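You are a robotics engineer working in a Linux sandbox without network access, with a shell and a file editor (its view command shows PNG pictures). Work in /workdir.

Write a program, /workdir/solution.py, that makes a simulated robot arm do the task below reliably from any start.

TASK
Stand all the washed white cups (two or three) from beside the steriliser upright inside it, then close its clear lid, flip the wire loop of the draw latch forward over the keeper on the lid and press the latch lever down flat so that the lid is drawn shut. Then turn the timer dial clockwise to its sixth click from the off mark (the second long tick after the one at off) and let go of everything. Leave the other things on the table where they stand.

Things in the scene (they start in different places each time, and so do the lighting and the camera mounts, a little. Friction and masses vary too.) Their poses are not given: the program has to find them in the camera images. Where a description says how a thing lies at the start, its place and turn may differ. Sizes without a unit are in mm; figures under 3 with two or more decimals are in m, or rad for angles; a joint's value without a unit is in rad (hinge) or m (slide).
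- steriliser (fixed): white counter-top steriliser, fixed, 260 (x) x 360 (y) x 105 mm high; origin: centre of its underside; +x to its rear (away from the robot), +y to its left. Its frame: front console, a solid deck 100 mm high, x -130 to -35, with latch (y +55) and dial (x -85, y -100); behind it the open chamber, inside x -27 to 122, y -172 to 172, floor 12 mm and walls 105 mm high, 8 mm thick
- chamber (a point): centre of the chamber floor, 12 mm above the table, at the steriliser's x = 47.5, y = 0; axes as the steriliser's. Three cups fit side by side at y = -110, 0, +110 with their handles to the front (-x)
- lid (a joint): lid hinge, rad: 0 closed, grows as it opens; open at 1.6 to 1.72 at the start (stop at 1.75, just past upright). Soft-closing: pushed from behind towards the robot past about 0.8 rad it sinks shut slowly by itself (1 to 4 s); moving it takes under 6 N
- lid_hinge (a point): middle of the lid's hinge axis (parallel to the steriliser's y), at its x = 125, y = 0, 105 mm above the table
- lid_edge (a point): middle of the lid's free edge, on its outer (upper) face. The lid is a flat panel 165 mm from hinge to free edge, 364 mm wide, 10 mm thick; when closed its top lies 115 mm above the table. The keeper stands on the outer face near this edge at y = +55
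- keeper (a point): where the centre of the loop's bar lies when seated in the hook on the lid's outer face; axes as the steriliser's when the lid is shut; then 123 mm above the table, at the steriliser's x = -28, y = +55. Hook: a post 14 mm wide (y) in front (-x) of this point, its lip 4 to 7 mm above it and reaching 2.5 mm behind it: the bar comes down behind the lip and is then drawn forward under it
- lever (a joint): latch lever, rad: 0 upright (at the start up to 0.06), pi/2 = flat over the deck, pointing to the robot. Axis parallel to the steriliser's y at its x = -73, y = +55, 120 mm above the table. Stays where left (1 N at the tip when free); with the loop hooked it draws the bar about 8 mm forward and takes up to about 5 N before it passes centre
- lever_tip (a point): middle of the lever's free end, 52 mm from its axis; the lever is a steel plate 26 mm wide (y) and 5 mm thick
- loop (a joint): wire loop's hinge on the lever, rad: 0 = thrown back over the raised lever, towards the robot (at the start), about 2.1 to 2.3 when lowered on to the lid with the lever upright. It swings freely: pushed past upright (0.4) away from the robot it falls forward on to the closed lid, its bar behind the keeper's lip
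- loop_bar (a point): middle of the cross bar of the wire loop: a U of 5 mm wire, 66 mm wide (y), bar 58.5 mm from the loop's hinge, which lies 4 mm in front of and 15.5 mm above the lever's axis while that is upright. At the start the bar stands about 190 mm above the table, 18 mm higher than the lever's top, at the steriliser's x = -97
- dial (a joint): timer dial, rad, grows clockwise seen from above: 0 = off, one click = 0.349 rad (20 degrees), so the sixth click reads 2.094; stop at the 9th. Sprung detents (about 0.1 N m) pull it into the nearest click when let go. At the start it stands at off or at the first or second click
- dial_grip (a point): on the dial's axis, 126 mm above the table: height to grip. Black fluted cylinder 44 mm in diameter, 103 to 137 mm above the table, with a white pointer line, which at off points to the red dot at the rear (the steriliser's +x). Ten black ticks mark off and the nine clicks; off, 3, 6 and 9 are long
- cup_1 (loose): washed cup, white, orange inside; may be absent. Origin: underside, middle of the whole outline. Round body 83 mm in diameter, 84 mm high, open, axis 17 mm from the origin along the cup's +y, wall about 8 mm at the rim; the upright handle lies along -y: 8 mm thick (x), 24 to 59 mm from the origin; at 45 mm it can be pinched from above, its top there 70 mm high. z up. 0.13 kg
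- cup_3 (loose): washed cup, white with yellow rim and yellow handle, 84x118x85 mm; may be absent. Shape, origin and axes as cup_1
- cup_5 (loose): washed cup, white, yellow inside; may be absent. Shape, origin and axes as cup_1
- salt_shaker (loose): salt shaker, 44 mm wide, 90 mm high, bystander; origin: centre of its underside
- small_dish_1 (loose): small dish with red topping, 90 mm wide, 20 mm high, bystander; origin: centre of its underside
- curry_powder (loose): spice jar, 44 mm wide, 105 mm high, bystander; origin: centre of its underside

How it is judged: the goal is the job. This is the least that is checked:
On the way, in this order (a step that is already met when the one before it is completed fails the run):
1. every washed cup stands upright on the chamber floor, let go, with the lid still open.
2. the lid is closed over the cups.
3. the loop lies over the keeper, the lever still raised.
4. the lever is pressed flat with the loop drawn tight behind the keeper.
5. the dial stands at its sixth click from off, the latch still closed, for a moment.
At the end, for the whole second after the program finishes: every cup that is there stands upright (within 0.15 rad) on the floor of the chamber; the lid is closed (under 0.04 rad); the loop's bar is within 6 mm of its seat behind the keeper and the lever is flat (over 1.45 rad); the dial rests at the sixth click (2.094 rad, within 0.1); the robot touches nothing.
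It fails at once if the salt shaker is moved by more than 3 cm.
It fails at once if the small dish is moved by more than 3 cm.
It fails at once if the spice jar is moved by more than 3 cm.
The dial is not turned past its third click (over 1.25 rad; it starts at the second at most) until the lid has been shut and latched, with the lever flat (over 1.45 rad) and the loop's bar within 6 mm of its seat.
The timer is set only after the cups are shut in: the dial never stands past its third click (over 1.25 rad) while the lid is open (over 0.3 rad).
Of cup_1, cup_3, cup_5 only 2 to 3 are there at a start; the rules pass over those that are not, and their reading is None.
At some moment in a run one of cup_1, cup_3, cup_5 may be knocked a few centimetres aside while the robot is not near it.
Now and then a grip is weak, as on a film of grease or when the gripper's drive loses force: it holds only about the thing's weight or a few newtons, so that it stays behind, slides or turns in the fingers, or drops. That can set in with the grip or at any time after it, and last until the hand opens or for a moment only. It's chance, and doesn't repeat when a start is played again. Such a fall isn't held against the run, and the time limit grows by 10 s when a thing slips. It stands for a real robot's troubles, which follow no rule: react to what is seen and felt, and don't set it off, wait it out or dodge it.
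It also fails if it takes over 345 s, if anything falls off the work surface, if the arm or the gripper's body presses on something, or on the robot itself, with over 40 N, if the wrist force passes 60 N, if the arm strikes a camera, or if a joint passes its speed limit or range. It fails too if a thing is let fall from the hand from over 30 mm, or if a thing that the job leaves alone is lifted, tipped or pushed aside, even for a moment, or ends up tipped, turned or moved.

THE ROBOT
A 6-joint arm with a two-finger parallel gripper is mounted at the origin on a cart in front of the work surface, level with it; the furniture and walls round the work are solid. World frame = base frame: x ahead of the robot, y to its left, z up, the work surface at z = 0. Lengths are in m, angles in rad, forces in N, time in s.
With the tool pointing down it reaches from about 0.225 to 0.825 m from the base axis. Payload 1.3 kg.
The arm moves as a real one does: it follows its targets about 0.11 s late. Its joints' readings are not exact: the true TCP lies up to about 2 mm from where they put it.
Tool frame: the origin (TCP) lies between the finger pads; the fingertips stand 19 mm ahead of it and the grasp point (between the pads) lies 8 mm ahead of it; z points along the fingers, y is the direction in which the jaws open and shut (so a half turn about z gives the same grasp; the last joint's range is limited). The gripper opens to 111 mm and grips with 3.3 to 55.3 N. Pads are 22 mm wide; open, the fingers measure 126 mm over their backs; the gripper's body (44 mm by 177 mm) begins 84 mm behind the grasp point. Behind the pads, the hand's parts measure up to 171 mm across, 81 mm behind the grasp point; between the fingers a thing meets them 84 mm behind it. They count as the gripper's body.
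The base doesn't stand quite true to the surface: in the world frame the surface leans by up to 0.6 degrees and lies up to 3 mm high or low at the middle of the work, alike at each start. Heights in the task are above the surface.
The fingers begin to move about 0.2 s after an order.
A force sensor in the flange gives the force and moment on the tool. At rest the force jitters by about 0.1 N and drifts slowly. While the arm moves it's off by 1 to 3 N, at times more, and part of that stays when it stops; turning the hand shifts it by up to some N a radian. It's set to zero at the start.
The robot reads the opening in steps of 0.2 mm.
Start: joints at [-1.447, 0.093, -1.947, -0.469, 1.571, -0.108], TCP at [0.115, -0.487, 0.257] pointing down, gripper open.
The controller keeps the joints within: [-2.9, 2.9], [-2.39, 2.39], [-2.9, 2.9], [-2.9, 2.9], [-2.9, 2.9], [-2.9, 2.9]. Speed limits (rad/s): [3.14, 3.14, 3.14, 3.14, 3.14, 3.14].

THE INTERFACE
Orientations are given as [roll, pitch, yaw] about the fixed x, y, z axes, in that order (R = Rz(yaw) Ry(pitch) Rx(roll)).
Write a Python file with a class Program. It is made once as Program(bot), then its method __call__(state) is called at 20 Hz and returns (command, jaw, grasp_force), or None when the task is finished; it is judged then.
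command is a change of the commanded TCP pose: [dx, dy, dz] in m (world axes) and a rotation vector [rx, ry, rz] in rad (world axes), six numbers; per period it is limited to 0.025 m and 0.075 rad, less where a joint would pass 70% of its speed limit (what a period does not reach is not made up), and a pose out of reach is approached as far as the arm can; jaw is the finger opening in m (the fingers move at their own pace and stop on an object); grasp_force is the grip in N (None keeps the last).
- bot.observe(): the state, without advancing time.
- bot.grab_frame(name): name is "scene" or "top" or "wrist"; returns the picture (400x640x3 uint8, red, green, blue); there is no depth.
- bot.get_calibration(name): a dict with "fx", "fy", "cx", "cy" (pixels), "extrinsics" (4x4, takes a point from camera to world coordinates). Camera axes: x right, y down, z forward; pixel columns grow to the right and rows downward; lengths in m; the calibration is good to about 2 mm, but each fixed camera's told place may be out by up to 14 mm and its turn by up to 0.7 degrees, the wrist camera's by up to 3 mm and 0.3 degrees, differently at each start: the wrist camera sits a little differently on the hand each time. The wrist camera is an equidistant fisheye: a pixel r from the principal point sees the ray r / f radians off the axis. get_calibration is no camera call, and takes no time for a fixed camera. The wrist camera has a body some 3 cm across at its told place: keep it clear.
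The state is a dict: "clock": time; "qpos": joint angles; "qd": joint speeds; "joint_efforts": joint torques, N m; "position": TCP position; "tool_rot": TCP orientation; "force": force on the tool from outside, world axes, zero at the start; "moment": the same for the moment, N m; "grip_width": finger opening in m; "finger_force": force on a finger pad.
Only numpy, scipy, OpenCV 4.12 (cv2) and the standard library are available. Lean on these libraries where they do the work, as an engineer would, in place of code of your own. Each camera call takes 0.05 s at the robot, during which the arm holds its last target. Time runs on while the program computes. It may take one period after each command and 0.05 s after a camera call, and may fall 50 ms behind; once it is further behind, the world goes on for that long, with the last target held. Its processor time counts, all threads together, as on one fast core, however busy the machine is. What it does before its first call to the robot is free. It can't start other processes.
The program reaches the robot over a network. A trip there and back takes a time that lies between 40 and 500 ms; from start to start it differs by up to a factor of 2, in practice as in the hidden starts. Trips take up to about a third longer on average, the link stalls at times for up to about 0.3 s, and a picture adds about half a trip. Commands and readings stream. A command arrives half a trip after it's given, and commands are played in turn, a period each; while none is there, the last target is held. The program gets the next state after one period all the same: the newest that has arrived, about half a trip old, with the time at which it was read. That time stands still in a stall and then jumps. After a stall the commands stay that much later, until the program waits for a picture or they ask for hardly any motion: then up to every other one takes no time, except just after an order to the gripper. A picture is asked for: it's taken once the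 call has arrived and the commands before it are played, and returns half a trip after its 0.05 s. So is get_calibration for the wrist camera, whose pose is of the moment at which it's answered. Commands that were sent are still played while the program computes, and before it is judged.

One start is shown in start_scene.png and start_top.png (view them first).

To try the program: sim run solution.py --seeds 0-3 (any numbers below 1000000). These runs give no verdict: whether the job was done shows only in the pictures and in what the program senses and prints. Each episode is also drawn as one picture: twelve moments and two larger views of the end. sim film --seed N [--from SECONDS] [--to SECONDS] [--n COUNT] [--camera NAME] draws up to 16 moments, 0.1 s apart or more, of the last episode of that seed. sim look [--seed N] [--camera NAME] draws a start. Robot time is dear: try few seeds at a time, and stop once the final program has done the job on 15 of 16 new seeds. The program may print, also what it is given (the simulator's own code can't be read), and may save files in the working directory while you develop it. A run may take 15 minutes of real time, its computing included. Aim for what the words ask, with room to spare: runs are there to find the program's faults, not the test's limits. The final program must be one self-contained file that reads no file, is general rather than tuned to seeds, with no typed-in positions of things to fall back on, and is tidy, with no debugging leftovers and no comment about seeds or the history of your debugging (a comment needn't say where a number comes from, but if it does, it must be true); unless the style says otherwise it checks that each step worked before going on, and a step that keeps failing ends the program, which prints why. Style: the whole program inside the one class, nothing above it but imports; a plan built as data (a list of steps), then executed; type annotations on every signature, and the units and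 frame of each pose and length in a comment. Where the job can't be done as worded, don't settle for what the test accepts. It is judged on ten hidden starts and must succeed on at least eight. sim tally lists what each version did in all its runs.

View /workdir/start_scene.png

View /workdir/start_top.png

```bash
cd /workdir; ls -la; sim --help; sim run --help; sim look --help; sim film --help; nproc; python3 -V; python3 -c "import cv2,scipy,numpy;print(cv2.__version__,scipy.__version__,numpy.__version__)"; pip list 2>/dev/null
```

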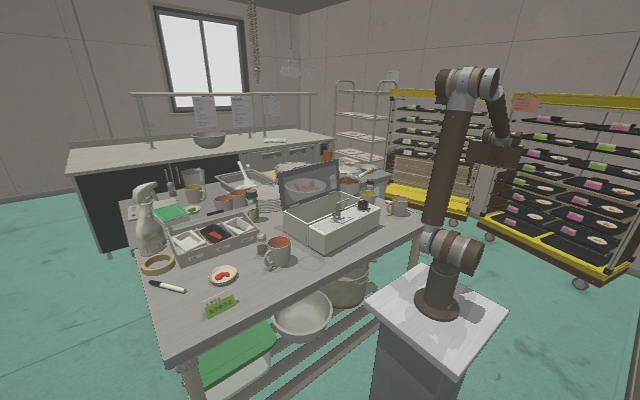

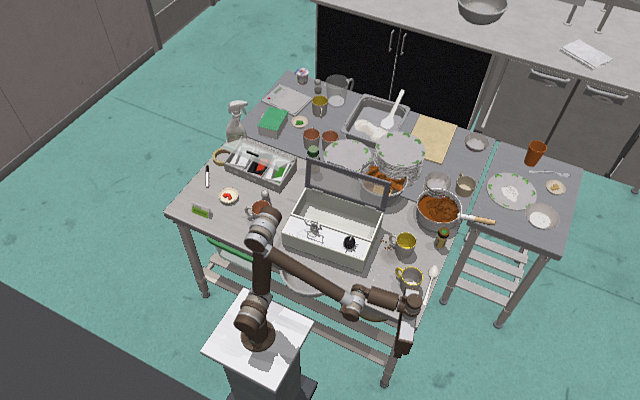

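```text
total 808
drwxr-xr-x  3 agent agent   4096 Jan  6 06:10 .
drwxr-xr-x 23 root  root    4096 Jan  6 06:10 ..
drwxr-xr-x  2 agent agent   4096 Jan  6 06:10 pics
-rw-r--r--  1 agent agent 360459 Jan  1  1970 start_scene.png
-rw-r--r--  1 agent agent 446600 Jan  1  1970 start_top.png
usage: sim [-h] {run,look,film,tally} ...

positional arguments:
  {run,look,film,tally}

options:
  -h, --help            show this help message and exit
usage: sim run [-h] [--seeds SEEDS] [--film] program

positional arguments:
  program

options:
  -h, --help     show this help message and exit
  --seeds SEEDS
  --film
usage: sim look [-h] [--seed SEED] [--camera CAMERA]

options:
  -h, --help       show this help message and exit
  --seed SEED
  --camera CAMERA
usage: sim film [-h] [--seed SEED] [--from START] [--to STOP] [--n N]
                [--camera CAMERA]

options:
  -h, --help       show this help message and exit
  --seed SEED
  --from START
  --to STOP
  --n N
  --camera CAMERA
4
Python 3.13.15
4.12.0 1.16.1 2.3.5
```

```bash
cd /workdir; for s in 0 1 2 3 4 5; do sim look --seed $s --camera top; done; sim look --seed 0 --camera wrist; sim look --seed 0;  ls pics; sim tally
```

```text
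picture: /workdir/pics/look_1.png
picture: /workdir/pics/look_2.png
picture: /workdir/pics/look_3.png
picture: /workdir/pics/look_4.png
picture: /workdir/pics/look_5.png
picture: /workdir/pics/look_6.png
picture: /workdir/pics/look_7.png
picture: /workdir/pics/look_8.png
look_1.png
look_2.png
look_3.png
look_4.png
look_5.png
look_6.png
look_7.png
look_8.png
no runs yet
```

```bash
cd /workdir; python3 -c "
import cv2,numpy as np
ims=[cv2.imread(f'pics/look_{i}.png') for i in range(1,9)]
print([i.shape for i in ims])
c=[cv2.resize(i[110:340,160:500],None,fx=2.4,fy=2.4,interpolation=cv2.INTER_CUBIC) for i in ims[:6]]
cv2.imwrite('m.png',np.vstack([np.hstack(c[k:k+2]) for k in (0,2,4)]))
"
```

View /workdir/m.png

View /workdir/pics/look_7.png

```text
[(400, 640, 3), (400, 640, 3), (400, 640, 3), (400, 640, 3), (400, 640, 3), (400, 640, 3), (400, 640, 3), (400, 640, 3)]
```

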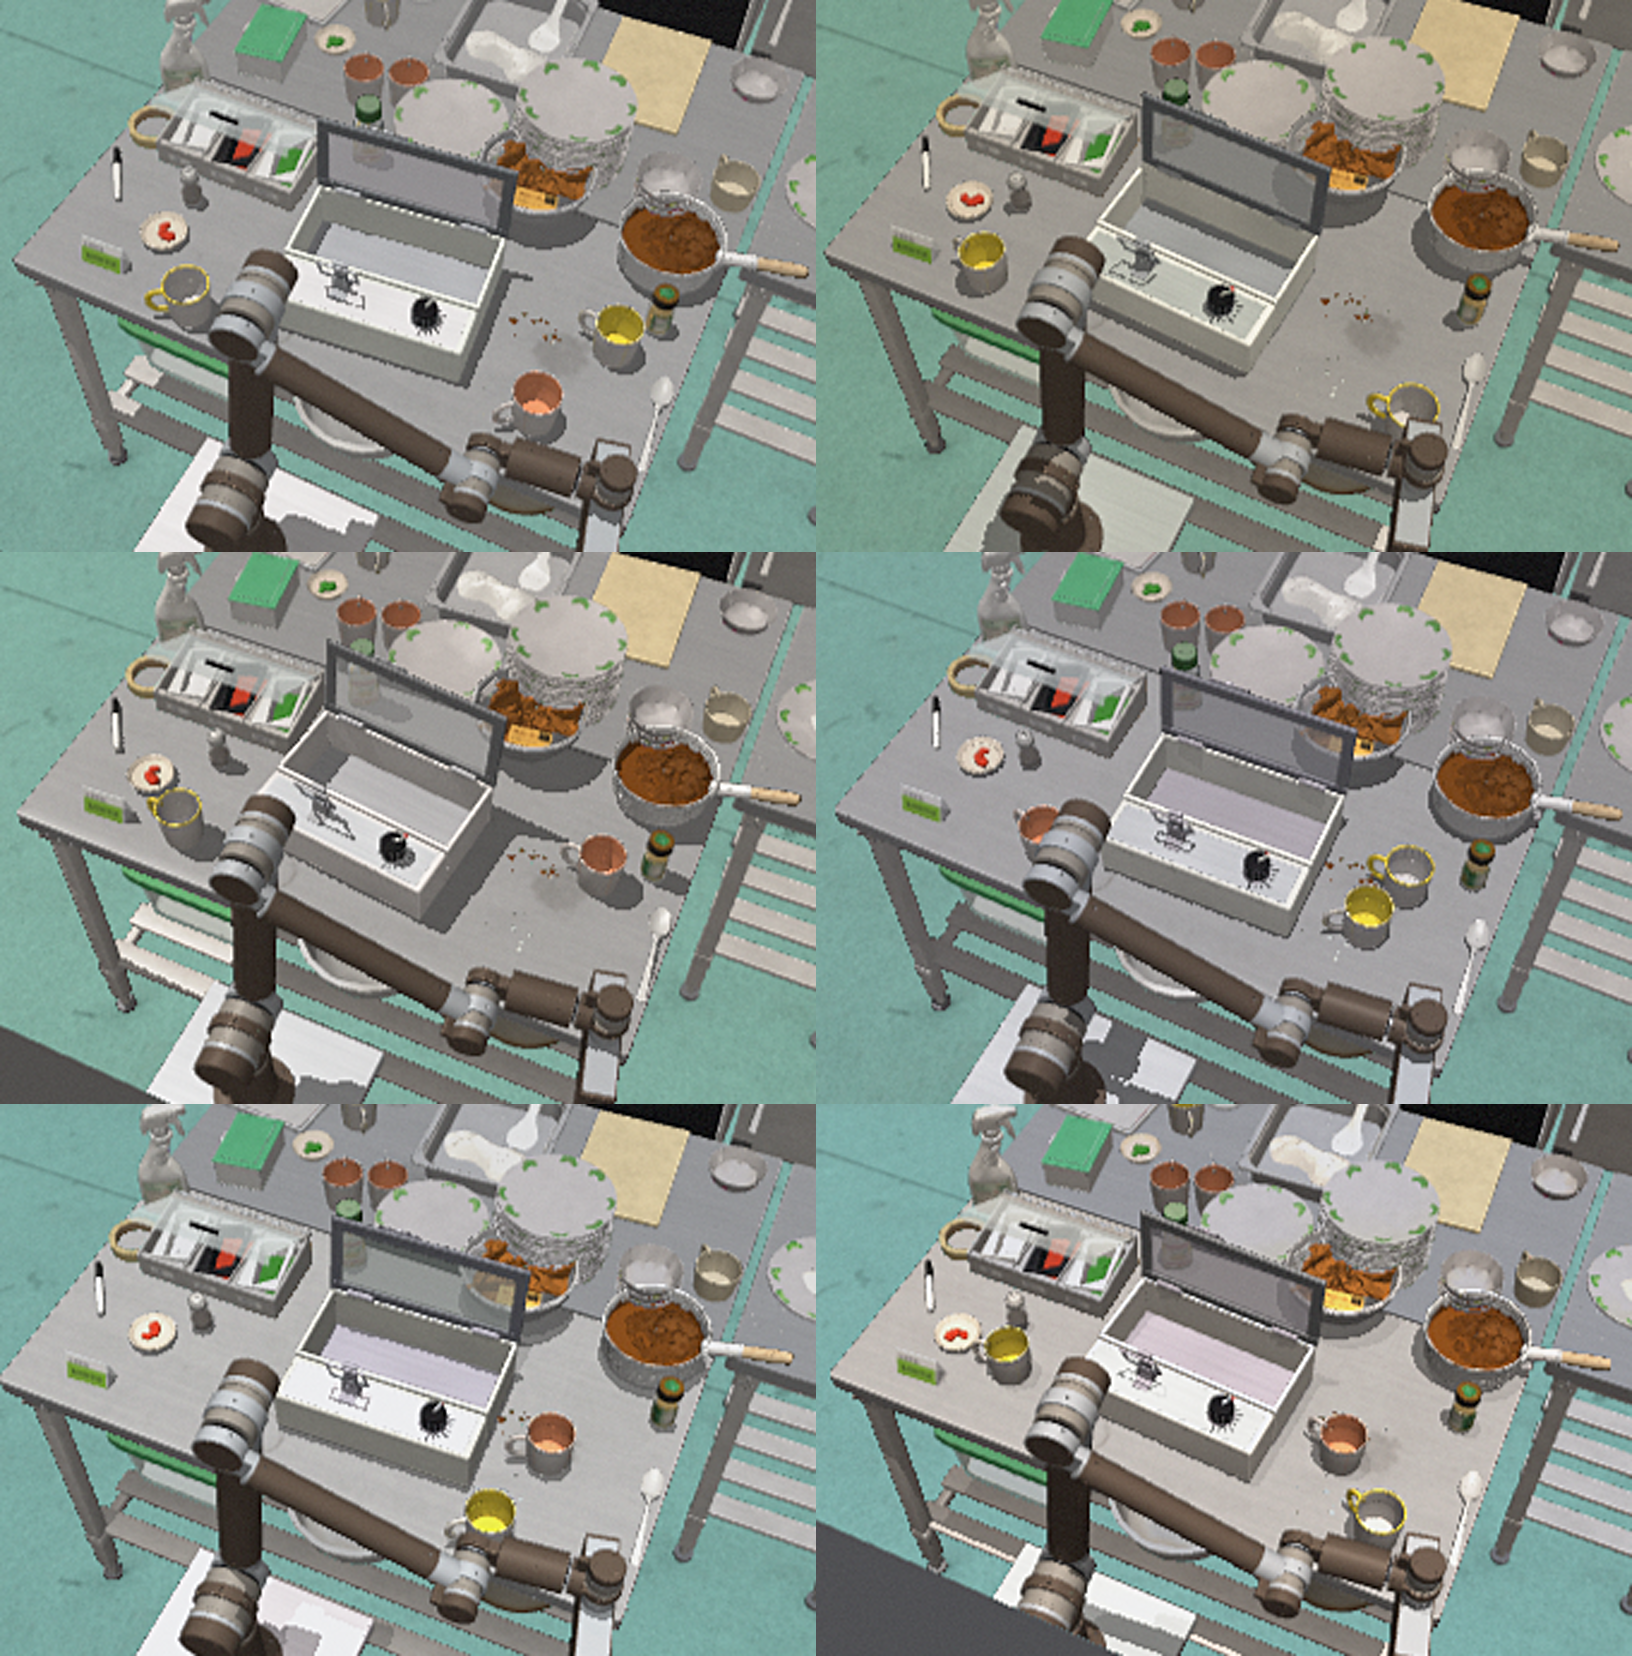

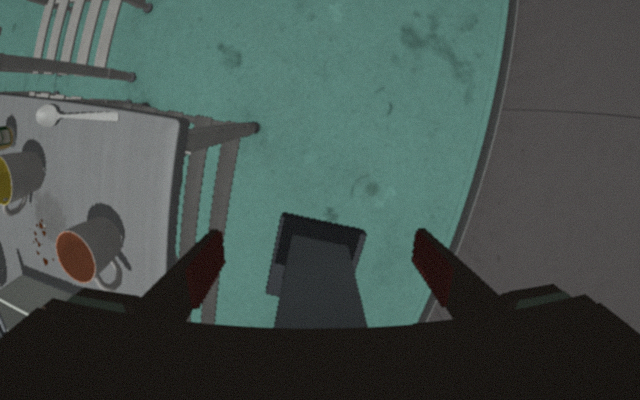

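```bash
mkdir -p /workdir/dev /workdir/d; cd /workdir; cat > dev/ex0.py <<'E'
import numpy as np, pickle, time
from scipy.spatial.transform import Rotation as Ro
class Program:
    def __init__(s,bot):
        s.bot=bot; s.g=s.run(); s.log=[]
    def __call__(s,st):
        s.st=st; s.log.append(st)
        return next(s.g,None)
    def run(s):
        np.set_printoptions(precision=4,suppress=True)
        print(s.st)
        for n in ('top','scene','wrist'): print(n,s.bot.get_calibration(n))
        print(s.bot.observe())
        yield np.zeros(6),0.111,None
E
sim run dev/ex0.py --seeds 0
```

```text
seed 0: ran (1.67 s)
  peaks (forces smoothed over 0.04 s; joint_speed as a share of its limit): {'wrist_N': 0.57, 'joint_speed': 0.01}
  printed:
    {'clock': 0.0, 'qpos': array([-1.4509,  0.1044, -1.9483, -0.4588,  1.565 , -0.1077]), 'qd': array([ 0.0035, -0.0137,  0.0255, -0.0334, -0.0067, -0.0023]), 'joint_efforts': array([  0.093 , -10.6917,  11.5089,  -1.8603,  -0.0001,   0.0031]), 'position': array([ 0.1114, -0.4853,  0.2497]), 'tool_rot': array([ 3.1383,  0.0235, -1.3432]), 'force': array([0., 0., 0.]), 'moment': array([-0.0001, -0.0011,  0.0006]), 'finger_force': 0.0, 'grip_width': 0.1111}
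    top {'fx': 501.1677432983578, 'fy': 501.1677432983578, 'cx': 317.647425491354, 'cy': 207.8101872188061, 'extrinsics': array([[ 0.4341, -0.7113,  0.5529, -0.5858],
           [-0.9009, -0.3399,  0.2701, -0.5314],
           [-0.0042, -0.6153, -0.7883,  1.7893],
           [ 0.    ,  0.    ,  0.    ,  1.    ]])}
    scene {'fx': 265.408964324082, 'fy': 265.408964324082, 'cx': 324.2638146599649, 'cy': 200.47807036800162, 'extrinsics': array([[-0.6415, -0.2962,  0.7076, -0.2665],
           [-0.7667,  0.2755, -0.5798,  0.6272],
           [-0.0232, -0.9145, -0.4039,  0.6028],
           [ 0.    ,  0.    ,  0.    ,  1.    ]])}
    wrist {'fx': 309.70691628693146, 'fy': 309.70691628693146, 'cx': 314.23343320238234, 'cy': 197.9924762066692, 'extrinsics': array([[-0.9745, -0.2157, -0.0619,  0.1285],
           [-0.2244,  0.9398,  0.2578, -0.555 ],
           [ 0.0026,  0.2651, -0.9642,  0.3928],
           [ 0.    ,  0.    ,  0.    ,  1.    ]])}
    {'clock': 0.1167, 'qpos': array([-1.4509,  0.1046, -1.9485, -0.4584,  1.565 , -0.1076]), 'qd': array([-0.0016, -0.0057, -0.0001, -0.007 , -0.0079,  0.0012]), 'joint_efforts': array([  0.0848, -10.718 ,  11.6086,  -1.8449,  -0.0045,  -0.0012]), 'position': array([ 0.1113, -0.4851,  0.2494]), 'tool_rot': array([ 3.1384,  0.0244, -1.3433]), 'force': array([ 0.0157,  0.1167, -0.5502]), 'moment': array([ 0.0061, -0.0108, -0.0006]), 'finger_force': 0.0, 'grip_width': 0.1111}
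seed 0 drawn, picture: /workdir/pics/film_1_0.png
1 run
```

```bash
cd /workdir; cat > dev/base.txt <<'E'
import numpy as np, pickle, time, os
from scipy.spatial.transform import Rotation as Ro
class Program:
    def __init__(s,bot):
        s.bot=bot; s.g=s.run(); s.log=[]; s.shots=[]; s.jaw=0.111; s.f=15; s.p=None
        np.set_printoptions(precision=4,suppress=True)
    def __call__(s,st):
        s.st=st
        if s.p is None:
            s.p=np.array(st['position']); s.R=Ro.from_euler('xyz',st['tool_rot']); s.tag='%04d'%int(abs(s.bot.get_calibration('top')['extrinsics'][0,3])*1e6%1e4)
        s.log.append((st,s.p.copy(),s.R.as_rotvec()))
        c=next(s.g,None)
        if c is None:
            pickle.dump((s.log,s.shots),open(f'/workdir/d/{NAME}_{s.tag}.pkl','wb')); print(s.tag); return None
        s.p=s.p+c[:3]; s.R=Ro.from_rotvec(c[3:])*s.R
        return c,s.jaw,s.f
    def down(s,yaw,tilt=0): return Ro.from_euler('xyz',[np.pi,-tilt,yaw])
    def move(s,p,R,v=0.25,w=0.9):
        d=np.array(p)-s.p; r=(R*s.R.inv()).as_rotvec()
        n=int(max(np.linalg.norm(d)/v,np.linalg.norm(r)/w,0.2)*1.5*20)+1
        u=np.linspace(0,1,n+1); u=np.diff(u*u*(3-2*u))
        for k in u: yield np.r_[d*k,r*k]
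    def wait(s,t):
        for _ in range(int(t*20)): yield np.zeros(6)
    def snap(s,cams=('wrist',)):
        yield from s.wait(0.5)
        for c in cams:
            im=s.bot.grab_frame(c); cal=s.bot.get_calibration(c); st=s.bot.observe()
            s.shots.append((c,im,cal,st))
        print(round(st['clock'],2),st['position'],st['position']-s.p,(Ro.from_euler('xyz',st['tool_rot'])*s.R.inv()).as_rotvec(),st['qpos'],st['force'])
        yield np.zeros(6)
E
(cat dev/base.txt; cat <<'E'
    def run(s):
        yield from s.snap(('top','scene','wrist'))
        yield from s.move([0.3,-0.35,0.38],s.down(-0.6))
        yield from s.move([0.45,-0.3,0.38],s.down(0)); yield from s.snap(('top','scene','wrist'))
        yield from s.move([0.48,0,0.38],s.down(0)); yield from s.snap()
        yield from s.move([0.45,0.3,0.38],s.down(0)); yield from s.snap(('top','scene','wrist'))
        yield from s.move([0.42,0.3,0.25],s.down(-1.2,0.35)); yield from s.snap()
        yield from s.move([0.1,0.45,0.45],s.down(0.6)); yield from s.snap(('scene',))
        yield from s.move([-0.03,0.42,0.45],s.down(2.4)); yield from s.snap(('scene',))
        s.jaw=0
        yield from s.wait(1.5); yield from s.snap(('scene','wrist'))
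NAME='ex1'
E
) > dev/ex1.py; sim run dev/ex1.py --seeds 0
```

```text
seed 0: ran (29.13 s)
  peaks (forces smoothed over 0.04 s; joint_speed as a share of its limit): {'wrist_N': 1.87, 'joint_speed': 0.32}
  printed:
    1.75 [ 0.1114 -0.4855  0.25  ] [ 0.0001 -0.0002  0.0003] [-0.0008 -0.0002 -0.    ] [-1.4508  0.1043 -1.9476 -0.4589  1.5651 -0.1076] [ 0.4733  0.1884 -0.1478]
    6.28 [ 0.4534 -0.3015  0.3878] [ 0.0034 -0.0015  0.0078] [ 0.0033 -0.0236  0.0039] [-0.6924  0.1063 -1.5364 -0.0879  1.5885 -0.6962] [-7.9108 -3.9869 -0.3381]
    9.31 [ 0.4834 -0.0009  0.3877] [ 0.0034 -0.0009  0.0077] [ 0.0028 -0.023   0.0051] [-0.1156 -0.0456 -1.6975 -0.1037  1.5763 -0.1206] [-8.0172 -4.5202 -0.1847]
    13.07 [0.4534 0.2987 0.3878] [ 0.0034 -0.0013  0.0078] [ 0.0033 -0.0235  0.0042] [ 0.4865  0.101  -1.5453 -0.0979  1.5628  0.4823] [-7.4438 -3.9641 -0.1606]
    16.28 [0.4235 0.2987 0.2579] [ 0.0035 -0.0013  0.0079] [-0.0211 -0.0103  0.0046] [ 0.6496  0.1855 -1.8282 -0.339   1.2114  1.8643] [-0.8565 -0.1159 -2.4086]
    20.24 [0.1036 0.4486 0.4577] [ 0.0036 -0.0014  0.0077] [ 0.0157 -0.0175  0.0045] [ 1.2321 -0.0957 -1.5341  0.1116  1.5595  0.6275] [-8.2216 -8.2109 -0.0797]
    24.4 [-0.0271  0.4186  0.4579] [ 0.0029 -0.0014  0.0079] [0.0135 0.019  0.0057] [ 1.4972 -0.1923 -1.6093  0.1418  1.5907 -0.9084] [  1.8556 -13.3805  -0.4981]
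    27.59 [-0.0264  0.4187  0.4578] [ 0.0036 -0.0013  0.0078] [0.0135 0.0194 0.004 ] [ 1.4954 -0.1923 -1.6093  0.1418  1.5912 -0.9085] [  1.6318 -13.2517  -0.24  ]
    5782
seed 0 drawn, picture: /workdir/pics/film_2_0.png
1 run
```

```bash
cd /workdir; cat > dev/v.py <<'E'
import pickle,sys,cv2,numpy as np
log,sh=pickle.load(open(sys.argv[1],'rb'))
idx=[int(a) for a in sys.argv[2].split(',')]
sc=float(sys.argv[3]) if len(sys.argv)>3 else 1.4
ims=[cv2.resize(sh[i][1][:,:,::-1],None,fx=sc,fy=sc,interpolation=cv2.INTER_CUBIC) for i in idx]
if len(ims)%2: ims.append(ims[0]*0)
cv2.imwrite('m.png',np.vstack([np.hstack(ims[k:k+2]) for k in range(0,len(ims),2)]))
E
python3 dev/v.py d/ex1_5782.pkl 5,6,9,10,11,12,13,14; python3 -c "
import pickle,numpy as np
np.set_printoptions(precision=4,suppress=True,linewidth=150)
log,sh=pickle.load(open('d/ex1_5782.pkl','rb'))
for st,p,r in log[:75:2]: print(round(st['clock'],2),st['position'],st['position']-p,st['force'])
"
```

View /workdir/m.png

```text
0.0 [ 0.1114 -0.4853  0.2497] [0. 0. 0.] [0. 0. 0.]
0.0 [ 0.1114 -0.4853  0.2497] [0. 0. 0.] [0. 0. 0.]
0.1 [ 0.1114 -0.4852  0.2494] [ 0.      0.0001 -0.0003] [-0.0715 -0.0933 -0.3508]
0.2 [ 0.1114 -0.4855  0.25  ] [ 0.0001 -0.0002  0.0004] [-0.5807  0.1705  0.3596]
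0.27 [ 0.1114 -0.4852  0.2495] [-0.      0.0001 -0.0002] [-0.2462 -0.219  -0.5783]
0.38 [ 0.1114 -0.4855  0.2499] [ 0.     -0.0002  0.0002] [-0.4178 -0.1604  0.3263]
1.82 [ 0.1114 -0.4855  0.2499] [-0.0005 -0.0006 -0.0001] [0.2564 0.1053 0.0447]
1.93 [ 0.1114 -0.4855  0.2499] [-0.0046 -0.0035 -0.003 ] [ 0.3755  0.211  -0.0491]
2.04 [ 0.1114 -0.4855  0.25  ] [-0.0123 -0.0091 -0.0083] [ 0.232   0.1288 -0.14  ]
2.14 [ 0.1116 -0.4855  0.25  ] [-0.0229 -0.0168 -0.0157] [-0.1664  0.07   -0.2715]
2.22 [ 0.1141 -0.4845  0.252 ] [-0.0337 -0.0253 -0.0228] [-1.404  -0.5228 -0.7915]
2.33 [ 0.122  -0.4805  0.2599] [-0.0409 -0.0322 -0.0253] [-0.2255  0.6811  0.1711]
2.43 [ 0.1307 -0.4742  0.2673] [-0.0488 -0.0377 -0.0295] [-1.446  -0.0082 -1.1741]
2.53 [ 0.1435 -0.4657  0.2767] [-0.0533 -0.0417 -0.0321] [-3.1551 -0.2824  0.0536]
2.6 [ 0.153  -0.4591  0.2836] [-0.0615 -0.0478 -0.0373] [-1.821  -0.7676 -0.4778]
2.74 [ 0.1754 -0.4431  0.2991] [-0.0565 -0.0443 -0.0338] [-1.6138  1.0953 -1.6206]
2.81 [ 0.1867 -0.4351  0.307 ] [-0.0617 -0.0481 -0.0374] [-2.0219 -0.0792 -0.733 ]
2.89 [ 0.2012 -0.4246  0.3171] [-0.0624 -0.0486 -0.0378] [-2.6572 -1.1148  0.2559]
3.05 [ 0.229  -0.4047  0.3364] [-0.0479 -0.0381 -0.0276] [-3.321  -1.099   0.5177]
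3.11 [ 0.2389 -0.3975  0.3433] [-0.0487 -0.0386 -0.0281] [-2.6218  0.845  -0.4341]
3.24 [ 0.2603 -0.3821  0.3581] [-0.0351 -0.0287 -0.0186] [-3.6992 -0.7926  0.0655]
3.33 [ 0.2724 -0.3733  0.3664] [-0.027  -0.0229 -0.0132] [-3.4689 -1.5356 -0.5657]
3.43 [ 0.2867 -0.3629  0.3756] [-0.0143 -0.0132 -0.0044] [-4.9785 -0.5869  0.4735]
3.55 [ 0.3011 -0.3524  0.383 ] [-0.0072 -0.0052  0.003 ] [-3.2608 -0.3768 -0.9253]
3.62 [ 0.3026 -0.3513  0.386 ] [-0.0189 -0.0084  0.006 ] [-5.5789 -1.0783 -1.052 ]
3.73 [ 0.3043 -0.3503  0.3882] [-0.0346 -0.0132  0.0082] [-5.1284 -0.993  -0.6079]
3.84 [ 0.3063 -0.3499  0.3902] [-0.0528 -0.0196  0.0102] [-5.8367 -0.8294 -0.2107]
3.91 [ 0.3101 -0.3503  0.3911] [-0.0702 -0.0271  0.0111] [-7.5   -2.711 -0.411]
4.04 [ 0.3317 -0.3421  0.3895] [-0.0696 -0.0258  0.0095] [-6.2302 -1.5131  0.2112]
4.13 [ 0.3489 -0.3365  0.3893] [-0.0714 -0.0265  0.0093] [-6.3376 -3.886  -0.4895]
4.24 [ 0.3714 -0.3291  0.3893] [-0.0643 -0.0243  0.0093] [-6.6076 -2.8873  0.4291]
4.33 [ 0.391  -0.3228  0.3894] [-0.0551 -0.0215  0.0094] [-7.5843 -2.645  -0.2849]
4.44 [ 0.413  -0.3157  0.3896] [-0.037  -0.0157  0.0096] [-7.1766 -3.5236 -0.2881]
4.52 [ 0.4264 -0.3109  0.3895] [-0.0236 -0.0109  0.0095] [-7.3461 -3.3657 -0.8491]
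4.64 [ 0.4449 -0.3028  0.3893] [-0.0051 -0.0028  0.0093] [-6.844  -4.065  -0.4851]
4.74 [ 0.4536 -0.2983  0.3889] [0.0036 0.0017 0.0089] [-7.1433 -4.4584 -0.0951]
4.84 [ 0.4532 -0.3008  0.3884] [ 0.0032 -0.0008  0.0084] [-7.7696 -3.7996 -0.2325]
4.94 [ 0.453  -0.3017  0.3883] [ 0.003  -0.0017  0.0083] [-7.6573 -3.664  -0.2424]
```

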